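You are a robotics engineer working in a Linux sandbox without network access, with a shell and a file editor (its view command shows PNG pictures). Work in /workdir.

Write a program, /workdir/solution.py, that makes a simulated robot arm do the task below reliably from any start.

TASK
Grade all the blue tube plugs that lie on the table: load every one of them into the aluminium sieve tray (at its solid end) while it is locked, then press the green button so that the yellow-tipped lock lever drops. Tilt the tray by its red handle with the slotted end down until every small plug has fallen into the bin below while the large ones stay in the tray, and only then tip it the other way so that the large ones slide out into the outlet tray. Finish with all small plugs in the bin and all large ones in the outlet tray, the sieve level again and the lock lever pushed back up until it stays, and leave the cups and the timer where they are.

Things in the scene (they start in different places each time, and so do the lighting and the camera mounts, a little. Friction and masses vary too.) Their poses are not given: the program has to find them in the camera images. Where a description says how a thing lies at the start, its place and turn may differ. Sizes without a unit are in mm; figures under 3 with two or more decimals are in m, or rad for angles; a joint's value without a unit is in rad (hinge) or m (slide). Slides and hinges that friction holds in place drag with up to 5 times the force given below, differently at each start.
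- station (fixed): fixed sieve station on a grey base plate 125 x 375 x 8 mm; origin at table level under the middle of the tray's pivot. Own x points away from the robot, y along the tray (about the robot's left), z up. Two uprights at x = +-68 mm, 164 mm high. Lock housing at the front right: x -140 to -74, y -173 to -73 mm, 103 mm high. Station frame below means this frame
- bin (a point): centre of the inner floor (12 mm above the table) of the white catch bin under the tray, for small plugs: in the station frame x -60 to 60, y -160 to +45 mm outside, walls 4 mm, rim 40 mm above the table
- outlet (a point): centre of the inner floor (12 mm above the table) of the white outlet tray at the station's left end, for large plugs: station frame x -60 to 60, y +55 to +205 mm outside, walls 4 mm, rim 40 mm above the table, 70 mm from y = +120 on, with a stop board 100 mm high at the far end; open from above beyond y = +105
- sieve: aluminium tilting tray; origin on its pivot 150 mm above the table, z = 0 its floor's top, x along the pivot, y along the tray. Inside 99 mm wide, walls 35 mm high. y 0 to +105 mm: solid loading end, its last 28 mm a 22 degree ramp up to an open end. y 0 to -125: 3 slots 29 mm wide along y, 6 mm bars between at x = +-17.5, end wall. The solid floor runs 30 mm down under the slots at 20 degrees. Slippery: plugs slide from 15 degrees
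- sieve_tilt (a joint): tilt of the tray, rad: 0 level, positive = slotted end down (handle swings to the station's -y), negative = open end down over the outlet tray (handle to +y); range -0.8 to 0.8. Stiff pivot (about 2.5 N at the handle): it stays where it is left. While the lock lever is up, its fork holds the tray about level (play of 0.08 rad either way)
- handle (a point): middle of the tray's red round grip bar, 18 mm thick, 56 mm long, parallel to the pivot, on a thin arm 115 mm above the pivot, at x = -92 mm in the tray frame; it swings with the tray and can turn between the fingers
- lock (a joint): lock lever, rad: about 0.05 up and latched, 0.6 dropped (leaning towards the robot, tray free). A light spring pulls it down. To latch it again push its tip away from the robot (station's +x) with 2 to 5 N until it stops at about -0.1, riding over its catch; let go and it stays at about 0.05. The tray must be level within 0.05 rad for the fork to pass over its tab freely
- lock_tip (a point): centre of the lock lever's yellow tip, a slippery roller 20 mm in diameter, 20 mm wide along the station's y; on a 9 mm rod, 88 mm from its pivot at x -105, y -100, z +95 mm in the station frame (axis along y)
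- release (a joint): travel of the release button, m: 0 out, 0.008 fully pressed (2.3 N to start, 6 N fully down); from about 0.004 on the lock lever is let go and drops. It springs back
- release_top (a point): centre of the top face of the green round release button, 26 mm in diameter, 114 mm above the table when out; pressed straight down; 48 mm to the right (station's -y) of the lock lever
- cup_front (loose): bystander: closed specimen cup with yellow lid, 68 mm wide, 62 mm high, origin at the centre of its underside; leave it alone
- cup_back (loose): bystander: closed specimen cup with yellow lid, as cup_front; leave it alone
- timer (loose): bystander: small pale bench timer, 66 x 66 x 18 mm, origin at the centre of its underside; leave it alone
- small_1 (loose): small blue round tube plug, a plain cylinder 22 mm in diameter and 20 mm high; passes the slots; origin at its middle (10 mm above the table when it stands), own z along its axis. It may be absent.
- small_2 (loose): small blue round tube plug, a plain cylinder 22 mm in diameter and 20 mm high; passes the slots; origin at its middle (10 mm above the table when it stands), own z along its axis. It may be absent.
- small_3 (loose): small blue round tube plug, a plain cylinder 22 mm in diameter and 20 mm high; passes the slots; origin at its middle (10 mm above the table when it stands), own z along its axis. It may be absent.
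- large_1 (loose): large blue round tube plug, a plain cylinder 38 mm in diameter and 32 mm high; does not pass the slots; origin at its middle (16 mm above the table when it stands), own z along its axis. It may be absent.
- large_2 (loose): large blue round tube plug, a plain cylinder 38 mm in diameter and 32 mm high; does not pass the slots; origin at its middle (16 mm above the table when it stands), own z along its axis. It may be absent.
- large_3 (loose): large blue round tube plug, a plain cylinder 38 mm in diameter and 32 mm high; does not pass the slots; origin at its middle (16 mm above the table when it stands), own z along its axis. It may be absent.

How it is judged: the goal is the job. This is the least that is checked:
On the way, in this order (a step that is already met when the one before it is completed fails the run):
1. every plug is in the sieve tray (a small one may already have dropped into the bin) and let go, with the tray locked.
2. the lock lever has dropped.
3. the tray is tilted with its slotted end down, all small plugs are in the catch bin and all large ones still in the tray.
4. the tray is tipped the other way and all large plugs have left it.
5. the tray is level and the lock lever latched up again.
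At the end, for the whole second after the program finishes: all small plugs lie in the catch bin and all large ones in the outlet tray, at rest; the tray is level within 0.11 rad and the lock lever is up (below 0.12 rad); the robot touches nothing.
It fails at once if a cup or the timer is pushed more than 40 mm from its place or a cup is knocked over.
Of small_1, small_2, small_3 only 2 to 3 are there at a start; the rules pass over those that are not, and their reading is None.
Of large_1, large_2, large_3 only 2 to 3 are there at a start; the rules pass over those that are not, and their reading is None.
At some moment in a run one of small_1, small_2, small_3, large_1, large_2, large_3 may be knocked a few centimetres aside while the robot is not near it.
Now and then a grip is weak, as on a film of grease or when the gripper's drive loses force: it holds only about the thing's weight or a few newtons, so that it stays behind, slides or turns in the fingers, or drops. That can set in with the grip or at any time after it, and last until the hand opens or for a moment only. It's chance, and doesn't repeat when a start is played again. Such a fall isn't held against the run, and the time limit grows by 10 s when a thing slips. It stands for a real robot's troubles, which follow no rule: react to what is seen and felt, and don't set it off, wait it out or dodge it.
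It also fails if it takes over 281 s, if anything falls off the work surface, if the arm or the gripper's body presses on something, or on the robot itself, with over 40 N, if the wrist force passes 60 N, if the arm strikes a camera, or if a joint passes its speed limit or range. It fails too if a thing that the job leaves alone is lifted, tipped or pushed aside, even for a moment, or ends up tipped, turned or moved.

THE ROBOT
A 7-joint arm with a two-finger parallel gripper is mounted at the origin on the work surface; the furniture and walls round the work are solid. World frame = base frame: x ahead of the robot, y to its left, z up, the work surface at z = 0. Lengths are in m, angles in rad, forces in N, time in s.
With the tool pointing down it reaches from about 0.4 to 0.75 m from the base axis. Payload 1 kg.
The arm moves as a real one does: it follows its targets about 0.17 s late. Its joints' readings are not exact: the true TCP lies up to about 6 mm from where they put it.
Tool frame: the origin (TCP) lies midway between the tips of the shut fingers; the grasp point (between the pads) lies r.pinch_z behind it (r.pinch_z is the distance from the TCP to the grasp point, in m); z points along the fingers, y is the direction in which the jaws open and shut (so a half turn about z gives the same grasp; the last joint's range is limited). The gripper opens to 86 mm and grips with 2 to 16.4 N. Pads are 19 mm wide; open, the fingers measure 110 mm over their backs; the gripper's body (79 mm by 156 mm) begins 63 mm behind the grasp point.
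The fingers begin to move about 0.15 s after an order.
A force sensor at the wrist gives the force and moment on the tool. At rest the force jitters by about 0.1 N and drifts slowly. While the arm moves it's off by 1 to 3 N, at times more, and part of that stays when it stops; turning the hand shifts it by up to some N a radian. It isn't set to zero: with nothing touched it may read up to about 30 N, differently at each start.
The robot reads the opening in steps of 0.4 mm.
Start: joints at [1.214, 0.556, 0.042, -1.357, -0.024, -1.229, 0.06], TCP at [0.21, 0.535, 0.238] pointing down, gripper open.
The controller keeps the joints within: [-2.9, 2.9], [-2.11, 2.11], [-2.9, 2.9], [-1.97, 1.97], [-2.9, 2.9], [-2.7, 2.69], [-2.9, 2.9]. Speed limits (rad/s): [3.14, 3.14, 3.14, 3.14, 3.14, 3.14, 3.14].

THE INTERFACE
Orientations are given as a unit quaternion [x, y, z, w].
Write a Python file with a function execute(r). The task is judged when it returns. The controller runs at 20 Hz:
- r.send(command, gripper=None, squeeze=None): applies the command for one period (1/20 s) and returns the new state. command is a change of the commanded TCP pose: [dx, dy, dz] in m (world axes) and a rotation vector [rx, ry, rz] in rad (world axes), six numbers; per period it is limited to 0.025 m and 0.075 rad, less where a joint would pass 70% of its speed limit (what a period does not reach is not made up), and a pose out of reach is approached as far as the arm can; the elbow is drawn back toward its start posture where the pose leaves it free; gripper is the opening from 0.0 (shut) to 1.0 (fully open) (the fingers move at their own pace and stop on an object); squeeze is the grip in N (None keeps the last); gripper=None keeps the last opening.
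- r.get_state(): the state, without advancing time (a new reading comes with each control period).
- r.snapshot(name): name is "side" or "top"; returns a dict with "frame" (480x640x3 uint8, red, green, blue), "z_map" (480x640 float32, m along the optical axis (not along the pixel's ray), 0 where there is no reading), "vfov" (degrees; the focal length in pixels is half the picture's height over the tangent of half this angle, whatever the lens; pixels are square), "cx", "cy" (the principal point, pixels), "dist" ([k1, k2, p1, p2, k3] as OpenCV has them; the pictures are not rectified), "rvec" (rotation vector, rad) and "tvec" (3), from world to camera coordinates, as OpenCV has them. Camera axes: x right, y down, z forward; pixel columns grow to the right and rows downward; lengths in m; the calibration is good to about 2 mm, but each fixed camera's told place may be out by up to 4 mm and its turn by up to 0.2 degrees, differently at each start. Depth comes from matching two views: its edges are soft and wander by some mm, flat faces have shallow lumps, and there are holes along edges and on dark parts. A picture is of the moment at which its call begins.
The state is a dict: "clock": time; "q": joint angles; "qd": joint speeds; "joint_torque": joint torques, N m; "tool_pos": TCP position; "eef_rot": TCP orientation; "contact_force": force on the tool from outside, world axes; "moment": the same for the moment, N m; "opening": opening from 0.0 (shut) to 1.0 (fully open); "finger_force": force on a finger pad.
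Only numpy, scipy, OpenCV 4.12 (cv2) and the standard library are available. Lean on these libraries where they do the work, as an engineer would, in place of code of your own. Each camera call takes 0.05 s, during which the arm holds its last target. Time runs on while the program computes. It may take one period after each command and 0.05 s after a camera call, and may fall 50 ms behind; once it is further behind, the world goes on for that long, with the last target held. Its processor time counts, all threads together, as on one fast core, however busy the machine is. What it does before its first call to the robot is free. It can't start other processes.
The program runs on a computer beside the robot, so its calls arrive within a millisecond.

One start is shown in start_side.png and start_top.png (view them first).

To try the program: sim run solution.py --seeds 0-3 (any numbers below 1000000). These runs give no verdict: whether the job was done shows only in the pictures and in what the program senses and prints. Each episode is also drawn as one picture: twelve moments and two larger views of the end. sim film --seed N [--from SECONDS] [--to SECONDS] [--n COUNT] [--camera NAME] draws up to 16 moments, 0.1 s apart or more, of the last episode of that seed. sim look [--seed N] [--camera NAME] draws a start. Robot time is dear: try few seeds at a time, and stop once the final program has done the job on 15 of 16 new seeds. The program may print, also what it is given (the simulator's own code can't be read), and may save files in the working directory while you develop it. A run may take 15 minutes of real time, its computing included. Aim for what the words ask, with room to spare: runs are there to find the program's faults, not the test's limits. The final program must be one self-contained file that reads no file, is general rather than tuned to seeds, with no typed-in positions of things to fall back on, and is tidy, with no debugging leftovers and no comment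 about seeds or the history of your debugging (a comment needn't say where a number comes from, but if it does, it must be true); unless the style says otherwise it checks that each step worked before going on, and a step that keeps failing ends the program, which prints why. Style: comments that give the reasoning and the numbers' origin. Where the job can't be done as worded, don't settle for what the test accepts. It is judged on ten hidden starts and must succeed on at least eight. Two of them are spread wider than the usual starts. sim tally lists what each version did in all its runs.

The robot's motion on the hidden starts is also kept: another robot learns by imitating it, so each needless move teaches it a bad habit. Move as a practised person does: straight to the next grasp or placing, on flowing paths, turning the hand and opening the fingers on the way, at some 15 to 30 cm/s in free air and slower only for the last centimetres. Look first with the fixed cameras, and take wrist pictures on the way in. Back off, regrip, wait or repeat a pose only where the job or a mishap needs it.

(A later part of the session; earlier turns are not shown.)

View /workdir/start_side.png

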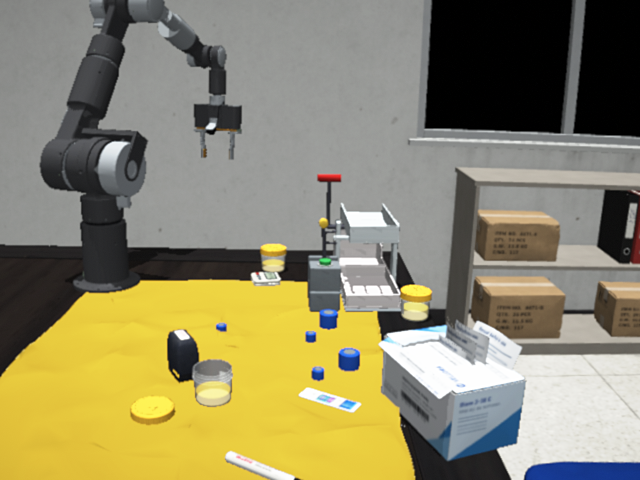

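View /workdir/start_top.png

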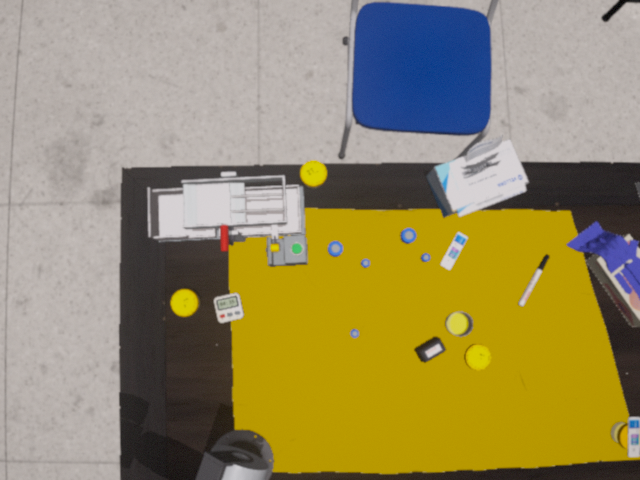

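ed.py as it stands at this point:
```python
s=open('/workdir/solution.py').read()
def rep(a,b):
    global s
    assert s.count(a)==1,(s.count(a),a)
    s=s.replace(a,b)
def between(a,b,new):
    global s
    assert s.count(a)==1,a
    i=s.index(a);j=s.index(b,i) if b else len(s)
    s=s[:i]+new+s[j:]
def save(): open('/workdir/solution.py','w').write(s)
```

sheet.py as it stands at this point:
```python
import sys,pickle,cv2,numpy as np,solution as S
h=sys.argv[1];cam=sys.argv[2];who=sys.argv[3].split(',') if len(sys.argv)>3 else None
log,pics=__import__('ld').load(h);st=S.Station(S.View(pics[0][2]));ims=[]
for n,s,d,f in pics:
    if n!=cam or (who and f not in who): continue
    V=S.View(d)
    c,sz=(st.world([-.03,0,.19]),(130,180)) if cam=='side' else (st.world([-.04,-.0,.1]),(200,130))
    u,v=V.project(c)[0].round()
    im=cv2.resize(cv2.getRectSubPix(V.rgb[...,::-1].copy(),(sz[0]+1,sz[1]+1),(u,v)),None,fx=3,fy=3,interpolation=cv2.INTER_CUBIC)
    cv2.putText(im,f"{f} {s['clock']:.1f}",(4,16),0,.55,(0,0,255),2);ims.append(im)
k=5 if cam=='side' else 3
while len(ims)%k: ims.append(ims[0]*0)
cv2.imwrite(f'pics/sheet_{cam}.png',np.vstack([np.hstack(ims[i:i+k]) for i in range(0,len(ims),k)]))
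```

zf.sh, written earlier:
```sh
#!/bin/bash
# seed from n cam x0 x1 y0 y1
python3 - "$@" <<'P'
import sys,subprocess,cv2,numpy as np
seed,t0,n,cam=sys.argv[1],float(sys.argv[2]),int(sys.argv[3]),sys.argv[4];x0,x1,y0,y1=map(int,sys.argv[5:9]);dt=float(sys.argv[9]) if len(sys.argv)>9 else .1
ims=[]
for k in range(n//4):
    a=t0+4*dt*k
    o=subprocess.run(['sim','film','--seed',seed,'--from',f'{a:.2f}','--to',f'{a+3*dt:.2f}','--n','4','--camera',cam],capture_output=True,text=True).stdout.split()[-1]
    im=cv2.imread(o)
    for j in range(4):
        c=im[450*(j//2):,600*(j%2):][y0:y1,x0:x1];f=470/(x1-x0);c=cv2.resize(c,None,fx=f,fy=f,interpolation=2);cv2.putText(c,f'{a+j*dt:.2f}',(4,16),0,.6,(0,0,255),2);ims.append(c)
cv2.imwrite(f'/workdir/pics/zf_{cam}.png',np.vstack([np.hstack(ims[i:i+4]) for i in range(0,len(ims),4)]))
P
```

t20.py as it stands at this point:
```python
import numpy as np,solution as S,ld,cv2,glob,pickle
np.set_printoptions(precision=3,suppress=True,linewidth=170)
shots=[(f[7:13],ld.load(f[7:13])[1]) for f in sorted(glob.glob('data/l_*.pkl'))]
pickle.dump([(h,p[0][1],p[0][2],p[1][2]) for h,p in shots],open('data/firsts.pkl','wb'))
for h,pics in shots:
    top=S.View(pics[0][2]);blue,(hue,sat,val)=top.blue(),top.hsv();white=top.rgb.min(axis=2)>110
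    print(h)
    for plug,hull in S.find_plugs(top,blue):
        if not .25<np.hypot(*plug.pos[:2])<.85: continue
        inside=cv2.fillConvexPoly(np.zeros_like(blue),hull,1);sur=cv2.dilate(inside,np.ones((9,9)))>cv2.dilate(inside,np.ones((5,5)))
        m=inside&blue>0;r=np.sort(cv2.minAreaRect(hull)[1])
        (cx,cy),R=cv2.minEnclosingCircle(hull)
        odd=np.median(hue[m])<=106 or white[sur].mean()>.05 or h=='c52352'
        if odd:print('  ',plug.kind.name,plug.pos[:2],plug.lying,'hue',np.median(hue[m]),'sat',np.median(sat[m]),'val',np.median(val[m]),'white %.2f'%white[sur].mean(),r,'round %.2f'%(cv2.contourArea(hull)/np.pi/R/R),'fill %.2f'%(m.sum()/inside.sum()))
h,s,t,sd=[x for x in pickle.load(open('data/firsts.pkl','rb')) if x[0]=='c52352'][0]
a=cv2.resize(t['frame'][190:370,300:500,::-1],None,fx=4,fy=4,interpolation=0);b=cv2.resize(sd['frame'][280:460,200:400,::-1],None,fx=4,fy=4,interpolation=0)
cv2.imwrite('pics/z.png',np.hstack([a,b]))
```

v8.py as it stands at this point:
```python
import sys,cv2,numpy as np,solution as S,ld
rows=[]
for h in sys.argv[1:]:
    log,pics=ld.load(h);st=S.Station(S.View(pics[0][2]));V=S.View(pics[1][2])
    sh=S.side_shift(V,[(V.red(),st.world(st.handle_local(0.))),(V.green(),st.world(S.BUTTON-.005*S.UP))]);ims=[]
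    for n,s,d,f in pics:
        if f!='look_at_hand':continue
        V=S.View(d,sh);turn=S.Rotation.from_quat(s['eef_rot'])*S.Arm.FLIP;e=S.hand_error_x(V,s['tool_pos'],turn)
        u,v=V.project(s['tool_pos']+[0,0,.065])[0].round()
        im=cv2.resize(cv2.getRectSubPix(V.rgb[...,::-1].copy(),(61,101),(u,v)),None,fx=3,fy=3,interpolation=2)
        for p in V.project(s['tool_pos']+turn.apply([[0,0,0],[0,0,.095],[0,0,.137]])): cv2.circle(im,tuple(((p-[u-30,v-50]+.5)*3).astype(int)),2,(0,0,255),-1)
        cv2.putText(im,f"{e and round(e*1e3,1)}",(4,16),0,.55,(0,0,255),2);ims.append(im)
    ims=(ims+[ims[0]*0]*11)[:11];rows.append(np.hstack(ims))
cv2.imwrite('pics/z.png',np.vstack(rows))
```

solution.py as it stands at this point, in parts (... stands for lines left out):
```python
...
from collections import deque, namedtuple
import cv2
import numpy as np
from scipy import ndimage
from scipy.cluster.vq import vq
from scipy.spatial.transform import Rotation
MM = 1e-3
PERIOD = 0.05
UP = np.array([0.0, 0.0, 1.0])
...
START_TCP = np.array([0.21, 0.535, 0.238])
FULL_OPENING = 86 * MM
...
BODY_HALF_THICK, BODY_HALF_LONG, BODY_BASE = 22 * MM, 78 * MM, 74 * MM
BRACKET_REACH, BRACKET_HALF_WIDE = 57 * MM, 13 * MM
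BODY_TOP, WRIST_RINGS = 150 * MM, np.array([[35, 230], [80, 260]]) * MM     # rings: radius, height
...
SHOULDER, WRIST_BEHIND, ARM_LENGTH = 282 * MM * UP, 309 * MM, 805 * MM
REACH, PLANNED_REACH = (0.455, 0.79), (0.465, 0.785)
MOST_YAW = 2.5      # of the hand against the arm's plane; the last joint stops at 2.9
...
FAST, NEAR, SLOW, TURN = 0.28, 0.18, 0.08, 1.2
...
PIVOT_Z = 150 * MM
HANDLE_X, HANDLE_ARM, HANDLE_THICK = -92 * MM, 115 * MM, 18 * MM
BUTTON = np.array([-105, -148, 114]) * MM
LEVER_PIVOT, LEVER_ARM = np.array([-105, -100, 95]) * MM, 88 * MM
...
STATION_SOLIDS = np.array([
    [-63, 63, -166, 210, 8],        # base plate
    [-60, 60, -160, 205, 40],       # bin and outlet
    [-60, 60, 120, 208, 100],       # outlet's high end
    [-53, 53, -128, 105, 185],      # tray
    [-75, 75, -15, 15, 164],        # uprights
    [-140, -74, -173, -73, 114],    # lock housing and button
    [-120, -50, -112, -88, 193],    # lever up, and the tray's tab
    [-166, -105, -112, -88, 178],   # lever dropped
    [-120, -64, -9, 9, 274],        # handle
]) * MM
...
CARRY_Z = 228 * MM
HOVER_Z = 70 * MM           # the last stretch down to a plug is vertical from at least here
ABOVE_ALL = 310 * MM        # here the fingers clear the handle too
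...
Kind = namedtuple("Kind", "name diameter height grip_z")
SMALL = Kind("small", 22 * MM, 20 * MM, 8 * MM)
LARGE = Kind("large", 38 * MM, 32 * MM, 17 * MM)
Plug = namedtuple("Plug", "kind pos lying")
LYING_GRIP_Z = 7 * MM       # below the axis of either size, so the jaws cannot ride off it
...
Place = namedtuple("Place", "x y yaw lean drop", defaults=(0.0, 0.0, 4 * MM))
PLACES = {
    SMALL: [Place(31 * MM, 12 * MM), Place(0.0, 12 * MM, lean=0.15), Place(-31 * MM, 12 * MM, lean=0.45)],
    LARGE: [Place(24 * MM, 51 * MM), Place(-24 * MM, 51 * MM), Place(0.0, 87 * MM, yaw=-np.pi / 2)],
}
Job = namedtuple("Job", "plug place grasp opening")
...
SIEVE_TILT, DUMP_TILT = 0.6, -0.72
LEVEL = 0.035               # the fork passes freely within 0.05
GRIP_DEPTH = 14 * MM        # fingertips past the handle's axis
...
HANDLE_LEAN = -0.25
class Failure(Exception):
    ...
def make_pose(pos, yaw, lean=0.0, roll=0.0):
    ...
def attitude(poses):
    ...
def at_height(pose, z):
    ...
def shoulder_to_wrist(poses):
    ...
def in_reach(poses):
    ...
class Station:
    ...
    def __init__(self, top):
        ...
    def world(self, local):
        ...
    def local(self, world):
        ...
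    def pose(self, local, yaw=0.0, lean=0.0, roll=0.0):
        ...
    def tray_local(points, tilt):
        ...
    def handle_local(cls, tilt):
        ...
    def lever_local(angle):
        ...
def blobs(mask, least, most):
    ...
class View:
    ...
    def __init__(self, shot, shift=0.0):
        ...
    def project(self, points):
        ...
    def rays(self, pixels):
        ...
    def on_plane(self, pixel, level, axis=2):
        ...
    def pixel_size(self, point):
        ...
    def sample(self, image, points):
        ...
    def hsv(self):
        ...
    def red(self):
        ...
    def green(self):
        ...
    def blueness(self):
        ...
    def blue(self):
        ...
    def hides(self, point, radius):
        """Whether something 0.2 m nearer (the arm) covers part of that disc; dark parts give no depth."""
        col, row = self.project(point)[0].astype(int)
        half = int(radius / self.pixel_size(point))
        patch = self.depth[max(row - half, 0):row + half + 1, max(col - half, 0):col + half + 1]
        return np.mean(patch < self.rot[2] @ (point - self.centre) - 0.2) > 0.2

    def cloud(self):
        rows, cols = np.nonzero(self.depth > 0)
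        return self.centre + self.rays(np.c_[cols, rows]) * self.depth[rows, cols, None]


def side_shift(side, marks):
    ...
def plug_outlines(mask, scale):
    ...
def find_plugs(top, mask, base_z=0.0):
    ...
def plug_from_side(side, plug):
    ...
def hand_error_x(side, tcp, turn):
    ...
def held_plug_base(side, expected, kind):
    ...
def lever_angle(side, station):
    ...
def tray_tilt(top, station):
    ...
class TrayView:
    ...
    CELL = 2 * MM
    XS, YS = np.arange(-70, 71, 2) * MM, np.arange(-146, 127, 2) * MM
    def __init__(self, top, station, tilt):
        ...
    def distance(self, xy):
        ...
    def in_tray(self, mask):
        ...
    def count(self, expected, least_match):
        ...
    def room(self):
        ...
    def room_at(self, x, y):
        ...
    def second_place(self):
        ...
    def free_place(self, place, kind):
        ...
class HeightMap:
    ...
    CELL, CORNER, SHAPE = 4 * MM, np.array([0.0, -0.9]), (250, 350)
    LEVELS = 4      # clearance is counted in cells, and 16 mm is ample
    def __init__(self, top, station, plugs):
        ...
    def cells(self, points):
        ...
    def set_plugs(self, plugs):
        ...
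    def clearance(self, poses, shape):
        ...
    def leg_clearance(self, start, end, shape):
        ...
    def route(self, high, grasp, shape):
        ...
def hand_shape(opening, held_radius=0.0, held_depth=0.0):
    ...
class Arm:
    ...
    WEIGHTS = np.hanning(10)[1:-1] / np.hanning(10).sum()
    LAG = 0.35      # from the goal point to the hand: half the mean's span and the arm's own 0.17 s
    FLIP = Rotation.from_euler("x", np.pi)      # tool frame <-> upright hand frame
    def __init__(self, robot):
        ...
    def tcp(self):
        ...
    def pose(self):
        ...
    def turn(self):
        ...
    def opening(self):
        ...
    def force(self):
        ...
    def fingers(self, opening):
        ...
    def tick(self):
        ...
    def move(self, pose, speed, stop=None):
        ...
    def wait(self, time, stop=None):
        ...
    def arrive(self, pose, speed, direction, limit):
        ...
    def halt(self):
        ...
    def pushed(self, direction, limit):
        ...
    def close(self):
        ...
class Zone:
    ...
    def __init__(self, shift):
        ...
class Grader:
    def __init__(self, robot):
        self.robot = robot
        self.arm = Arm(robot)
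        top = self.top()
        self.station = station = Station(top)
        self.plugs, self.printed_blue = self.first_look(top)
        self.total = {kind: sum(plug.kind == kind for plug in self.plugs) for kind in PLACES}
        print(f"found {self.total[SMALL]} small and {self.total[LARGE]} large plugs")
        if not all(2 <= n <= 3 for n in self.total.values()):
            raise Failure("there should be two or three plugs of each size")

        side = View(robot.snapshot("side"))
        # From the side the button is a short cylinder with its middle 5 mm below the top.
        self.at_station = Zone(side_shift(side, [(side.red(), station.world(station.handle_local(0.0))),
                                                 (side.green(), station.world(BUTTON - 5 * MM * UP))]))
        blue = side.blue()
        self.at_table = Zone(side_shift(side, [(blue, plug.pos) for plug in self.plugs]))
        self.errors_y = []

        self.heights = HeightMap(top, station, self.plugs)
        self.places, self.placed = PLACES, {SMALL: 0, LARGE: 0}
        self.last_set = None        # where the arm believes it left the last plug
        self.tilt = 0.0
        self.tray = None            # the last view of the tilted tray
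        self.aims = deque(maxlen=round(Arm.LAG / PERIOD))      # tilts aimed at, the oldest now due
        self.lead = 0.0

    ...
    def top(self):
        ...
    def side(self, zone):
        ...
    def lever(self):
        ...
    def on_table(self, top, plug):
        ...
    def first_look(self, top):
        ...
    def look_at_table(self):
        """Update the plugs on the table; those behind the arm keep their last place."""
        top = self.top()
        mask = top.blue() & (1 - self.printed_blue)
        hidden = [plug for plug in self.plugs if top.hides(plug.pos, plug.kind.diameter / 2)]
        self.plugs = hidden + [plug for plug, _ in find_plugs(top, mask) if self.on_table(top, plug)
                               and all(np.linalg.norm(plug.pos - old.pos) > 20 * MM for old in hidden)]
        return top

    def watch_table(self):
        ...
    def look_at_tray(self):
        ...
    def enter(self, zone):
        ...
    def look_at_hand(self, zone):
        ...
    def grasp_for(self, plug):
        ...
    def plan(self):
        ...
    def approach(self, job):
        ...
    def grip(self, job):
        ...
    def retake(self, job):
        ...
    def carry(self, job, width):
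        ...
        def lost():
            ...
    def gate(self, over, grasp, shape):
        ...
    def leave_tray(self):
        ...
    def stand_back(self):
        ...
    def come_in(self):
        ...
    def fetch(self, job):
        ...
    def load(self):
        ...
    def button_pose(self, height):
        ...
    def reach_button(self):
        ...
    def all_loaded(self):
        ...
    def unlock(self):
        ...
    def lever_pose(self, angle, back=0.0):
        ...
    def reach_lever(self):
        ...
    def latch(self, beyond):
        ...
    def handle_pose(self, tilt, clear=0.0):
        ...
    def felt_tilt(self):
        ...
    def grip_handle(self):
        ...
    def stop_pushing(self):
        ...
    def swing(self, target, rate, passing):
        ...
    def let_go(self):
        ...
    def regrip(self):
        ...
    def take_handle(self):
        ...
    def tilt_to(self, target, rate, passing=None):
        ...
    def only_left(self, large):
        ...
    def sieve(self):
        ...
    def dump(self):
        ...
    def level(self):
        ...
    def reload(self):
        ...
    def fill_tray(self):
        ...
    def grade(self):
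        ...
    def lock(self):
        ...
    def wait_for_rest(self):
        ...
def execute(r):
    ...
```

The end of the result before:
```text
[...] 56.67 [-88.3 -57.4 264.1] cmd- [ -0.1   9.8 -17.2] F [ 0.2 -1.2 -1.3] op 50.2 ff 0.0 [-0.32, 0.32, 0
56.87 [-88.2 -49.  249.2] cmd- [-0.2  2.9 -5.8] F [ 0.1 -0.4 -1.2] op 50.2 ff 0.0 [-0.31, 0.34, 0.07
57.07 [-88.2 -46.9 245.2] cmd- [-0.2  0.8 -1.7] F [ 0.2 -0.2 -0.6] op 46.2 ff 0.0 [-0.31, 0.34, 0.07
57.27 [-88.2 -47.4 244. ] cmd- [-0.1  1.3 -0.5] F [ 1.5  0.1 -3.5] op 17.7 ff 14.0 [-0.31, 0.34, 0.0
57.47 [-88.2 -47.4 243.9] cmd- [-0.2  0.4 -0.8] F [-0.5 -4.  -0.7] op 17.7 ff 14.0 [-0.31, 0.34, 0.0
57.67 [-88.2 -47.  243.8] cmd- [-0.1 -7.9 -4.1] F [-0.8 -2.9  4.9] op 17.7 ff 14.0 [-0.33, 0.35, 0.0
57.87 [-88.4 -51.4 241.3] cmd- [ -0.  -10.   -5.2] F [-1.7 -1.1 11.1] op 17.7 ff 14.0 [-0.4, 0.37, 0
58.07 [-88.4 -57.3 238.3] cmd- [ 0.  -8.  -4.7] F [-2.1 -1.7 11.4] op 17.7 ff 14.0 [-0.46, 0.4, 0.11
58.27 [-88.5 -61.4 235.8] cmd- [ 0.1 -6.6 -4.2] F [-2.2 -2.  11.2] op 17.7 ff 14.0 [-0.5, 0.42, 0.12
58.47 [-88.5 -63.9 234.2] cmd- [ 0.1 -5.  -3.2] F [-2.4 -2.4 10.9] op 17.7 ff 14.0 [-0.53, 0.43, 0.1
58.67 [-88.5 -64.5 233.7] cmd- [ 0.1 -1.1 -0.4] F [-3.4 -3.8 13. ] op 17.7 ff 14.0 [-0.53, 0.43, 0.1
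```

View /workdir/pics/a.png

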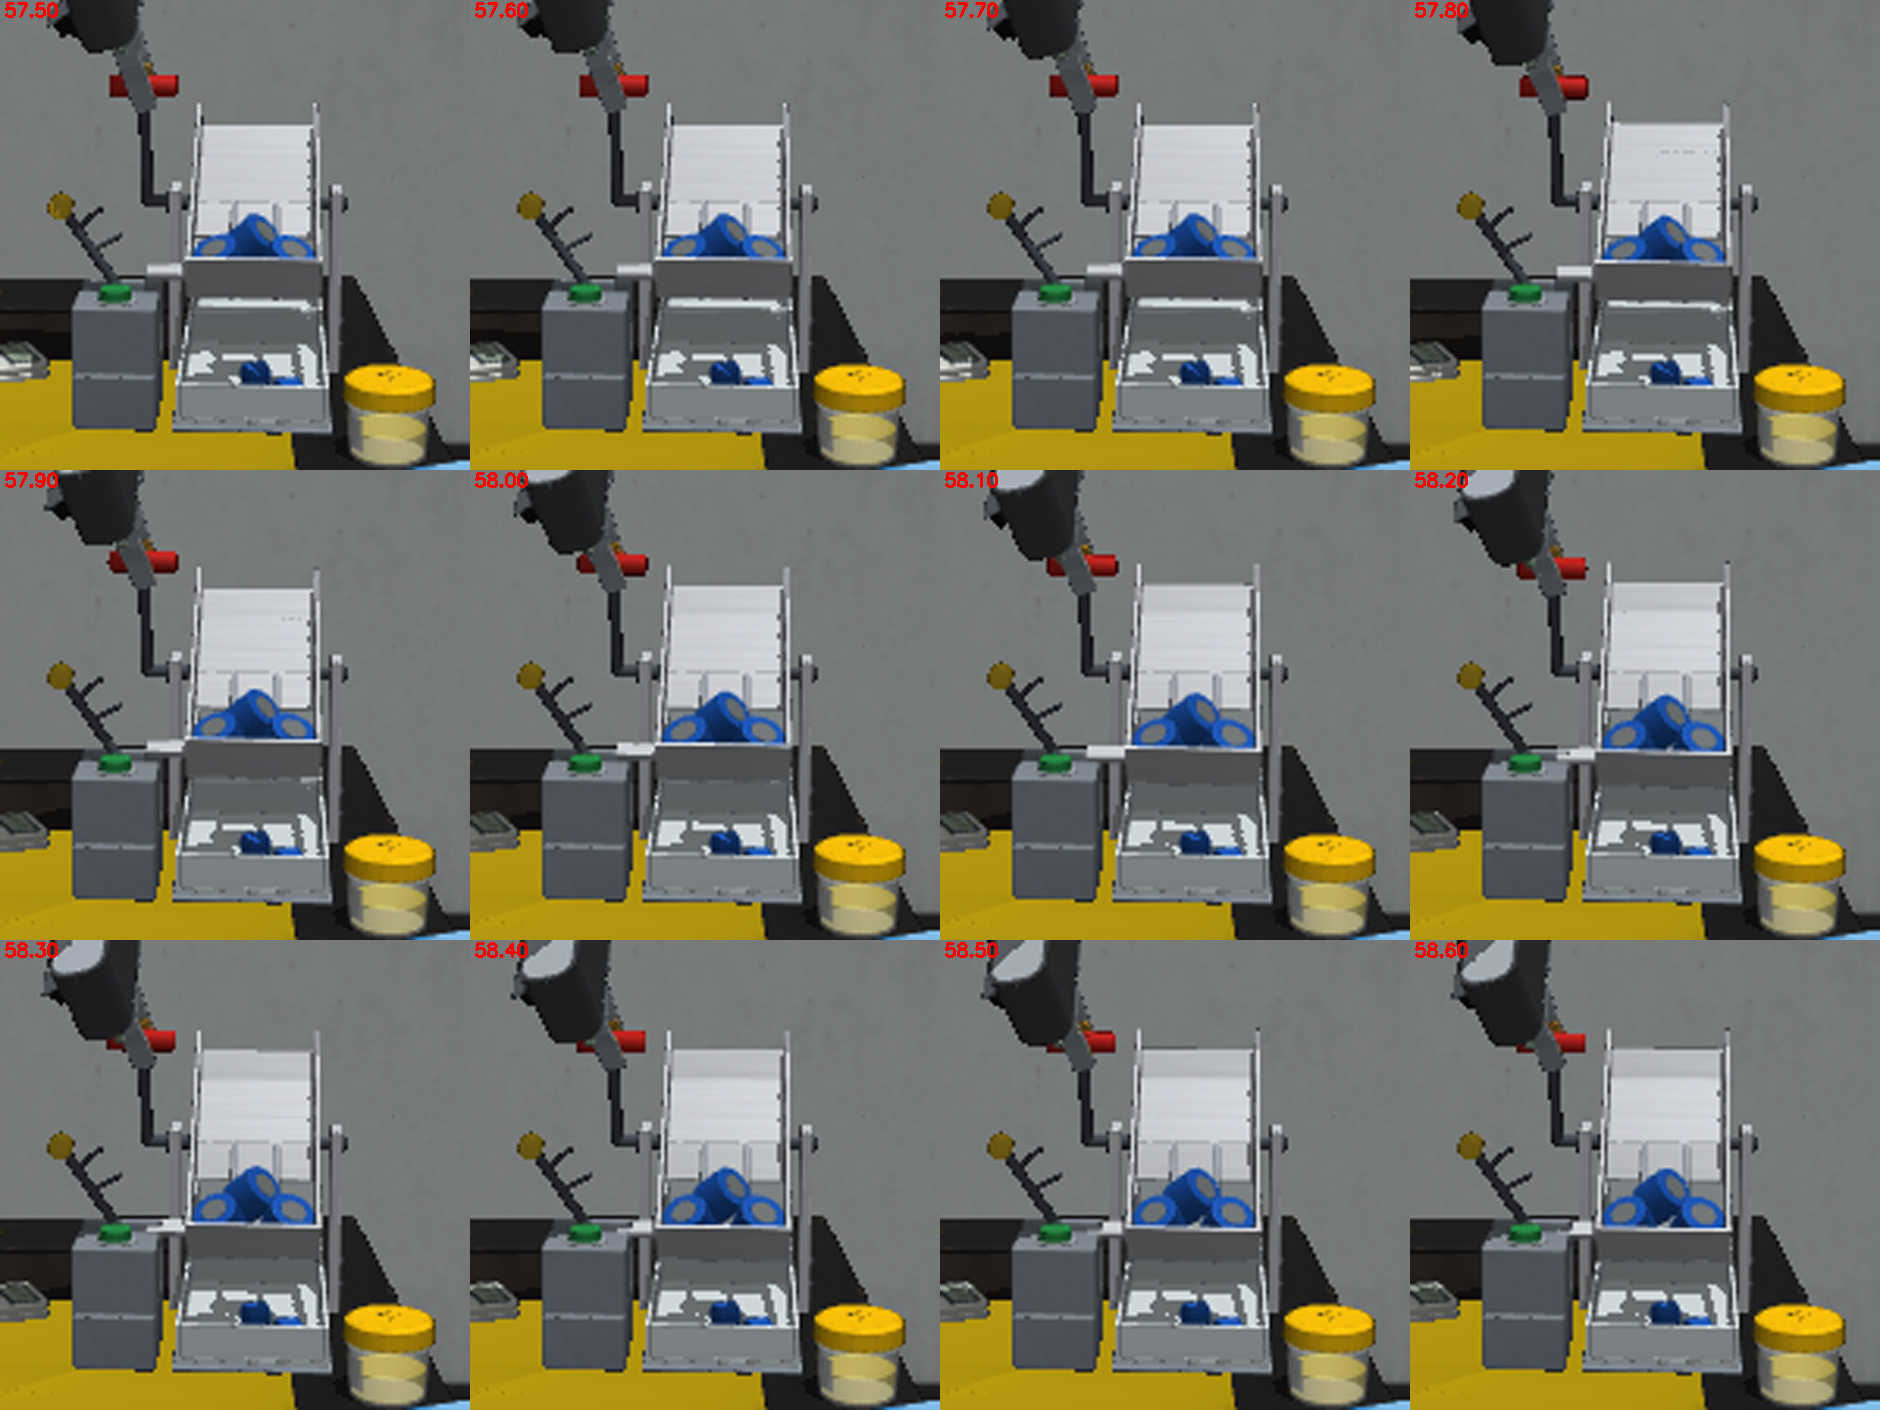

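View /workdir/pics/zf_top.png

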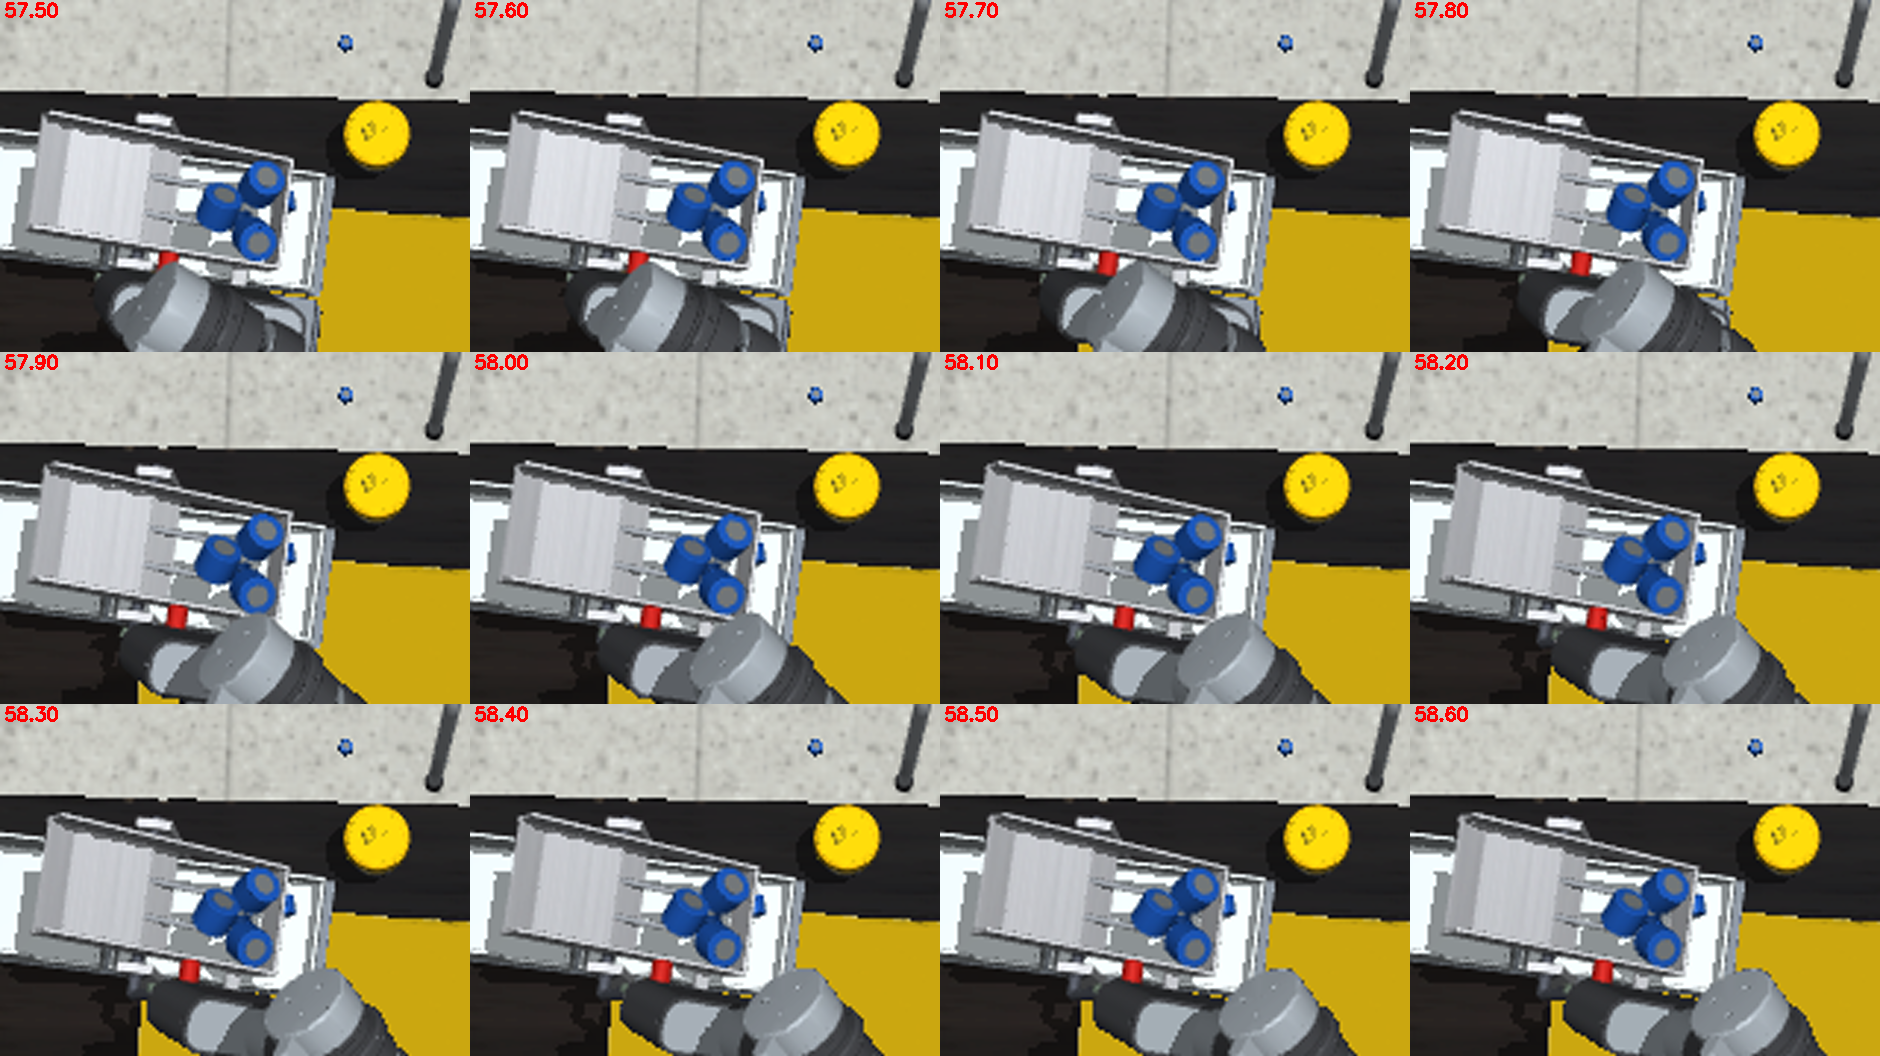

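```bash
cd /workdir && ./zf.sh 21 54.2 12 side 290 410 175 305
```

View /workdir/pics/zf_side.png

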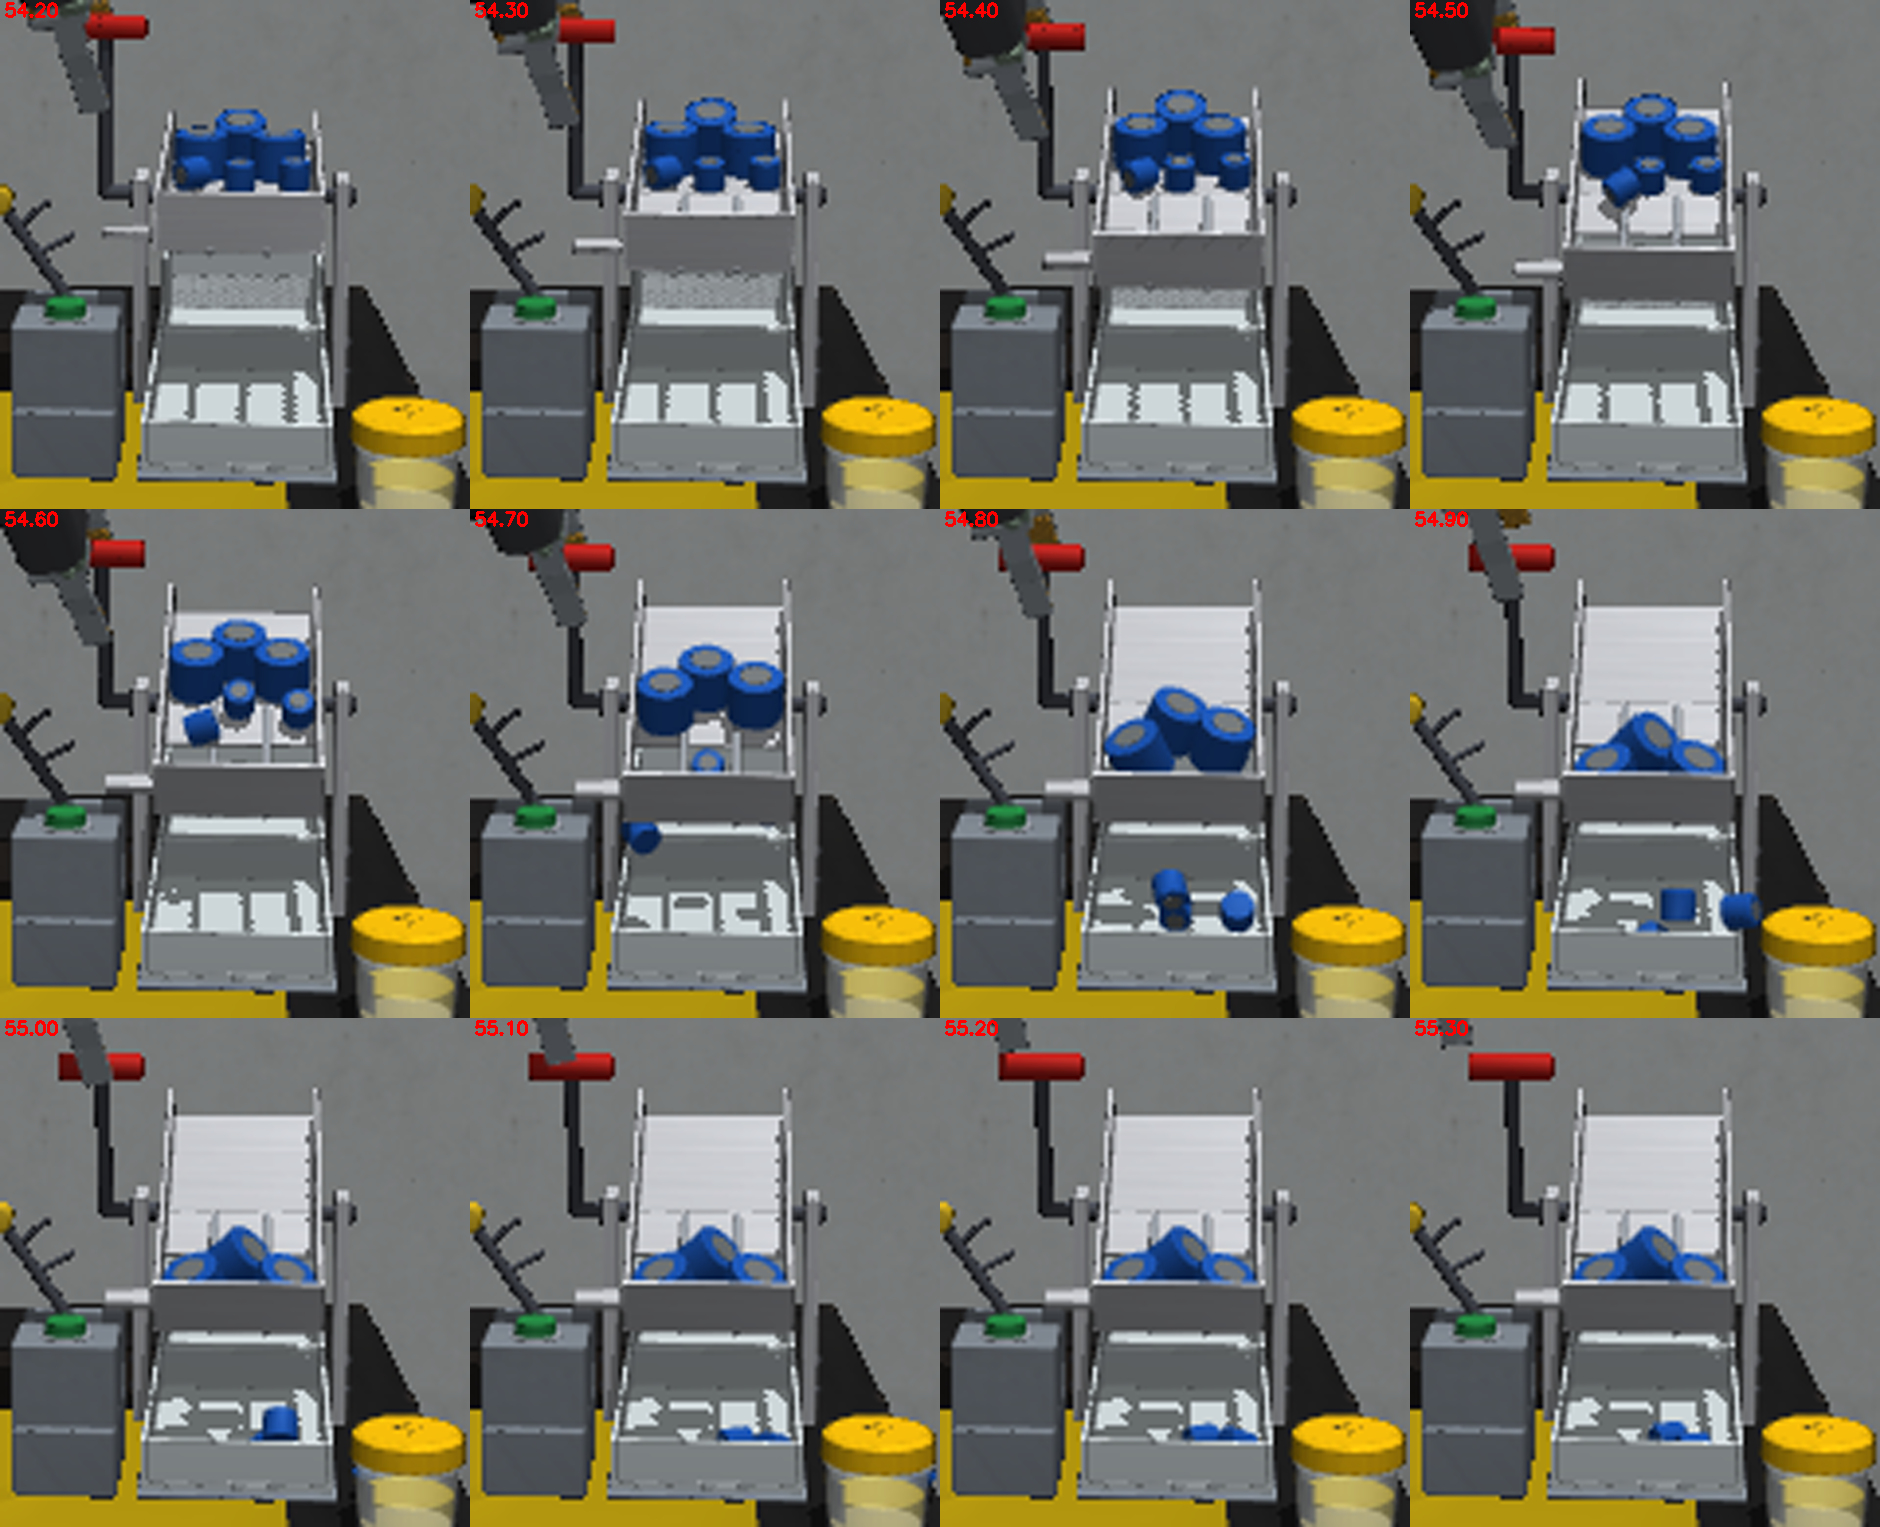

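```bash
cd /workdir && cat > e5.py <<'EOF'
from ed import *
rep('''    def cloud(self):''','''    def floor(self):
        """Where the top camera sees past the table's edge."""
        return self.depth > self.centre[2] + 0.3

    def cloud(self):''')
rep('''        self.total = {kind''','''        self.floor = top.floor()
        self.total = {kind''')
rep('''        hidden = [plug for plug in self.plugs if top.hides''','''        if blobs(mask & self.floor & top.floor(), 10, 100):
            raise Failure("a plug has fallen off the table")
        hidden = [plug for plug in self.plugs if top.hides''')
save()
EOF
python3 e5.py; cat > t23.py <<'EOF'
import glob,ld,solution as S,numpy as np
for f in sorted(glob.glob('data/l_*.pkl')):
    h=f[7:13];log,pics=ld.load(h);top=S.View(pics[0][2]);g=S.Grader.__new__(S.Grader);g.station=S.Station(top);_,pb=g.first_look(top);fl=top.floor()
    print(h,max(np.count_nonzero((V:=S.View(d)).blue()&(1-pb)&fl&V.floor()) for n,s,d,fn in pics if n=='top'),end='; ')
EOF
python3 t23.py
cat > inj.py <<'EOF'
import sys,numpy as np,cv2
sys.path.insert(0,'/workdir')
import solution as S,dev
# test only: one small plug is overlooked until the first tilt, so that it has to be loaded afterwards
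fill=S.Grader.fill_tray
def fill_tray(g):
    p=[p for p in g.plugs if p.kind is S.SMALL][-1];keep=g.printed_blue.copy();g.plugs=[q for q in g.plugs if q is not p]
    cv2.circle(g.printed_blue,tuple(int(v) for v in g.top().project(p.pos)[0]),8,1,-1)
    fill(g);g.printed_blue=keep
    if g.total[S.SMALL]==3: S.TrayView.second_place=lambda s: S.Place(0.,-.005,lean=.15)
S.Grader.fill_tray=fill_tray
execute=dev.execute
EOF
./goi.sh 18,19
```

View /workdir/pics/ends.png

```text
05a483 0; 13a246 0; 1576dd 0; 1cfedf 0; 35ec04 0; 3c0452 0; 57287a 0; 6bc64c 0; 6c6ef5 0; 711be6 0; 80e7a6 0; 8267d2 0; 877fd5 0; b04947 0; b2e896 0; b4e23a 0; b5ba99 0; bc2d11 0; c52352 0; c56512 0; ce153d 19; ddc8ca 0; seed 18: ran (59.35 s)
  peaks (forces smoothed over 0.04 s; joint_speed as a share of its limit): {'wrist_N': 24.42, 'joint_speed': 0.52}
  printed:
    found 3 small and 3 large plugs
    done
    log 6e98c1
seed 19: ran (61.4 s)
  peaks (forces smoothed over 0.04 s; joint_speed as a share of its limit): {'wrist_N': 21.13, 'joint_speed': 0.52}
  printed:
    found 2 small and 3 large plugs
    a plug has bounced out onto the table
    done
    log 6982a8
2 run
```

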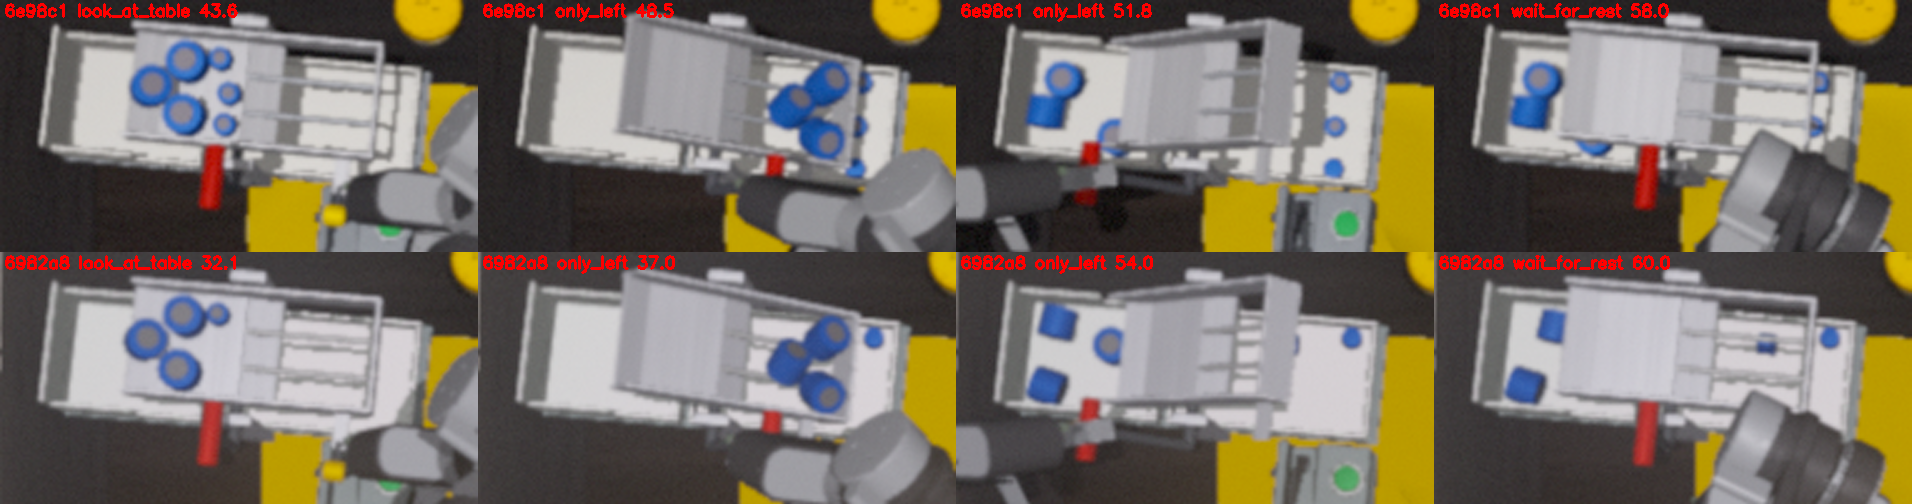

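```bash
cd /workdir && sed -i 's/if g.total\[S.SMALL\]==3: //' inj.py && ./goi.sh 19 && python3 sheet.py 6982a8 top only_left && python3 -c "
import cv2;im=cv2.imread('pics/sheet_top.png');cv2.imwrite('pics/z.png',cv2.resize(im,None,fx=.6,fy=.6))"
```

View /workdir/pics/z.png

```text
seed 19: ran (82.95 s, 0.05 s of it while the program computed)
  peaks (forces smoothed over 0.04 s; joint_speed as a share of its limit): {'wrist_N': 21.13, 'joint_speed': 0.55}
  printed:
    found 2 small and 3 large plugs
    a plug has bounced out onto the table
    a small plug stays in the tray; rocking it
    a small plug stays in the tray; rocking it
    a small plug stays in the tray; rocking it
    a small plug stays in the tray; rocking it
    a small plug stays in the tray; rocking it
    a small plug stays in the tray; rocking it
    a small plug stays in the tray; rocking it
    stopped: a small plug stays in the tray
    log 6982a8
1 run
```

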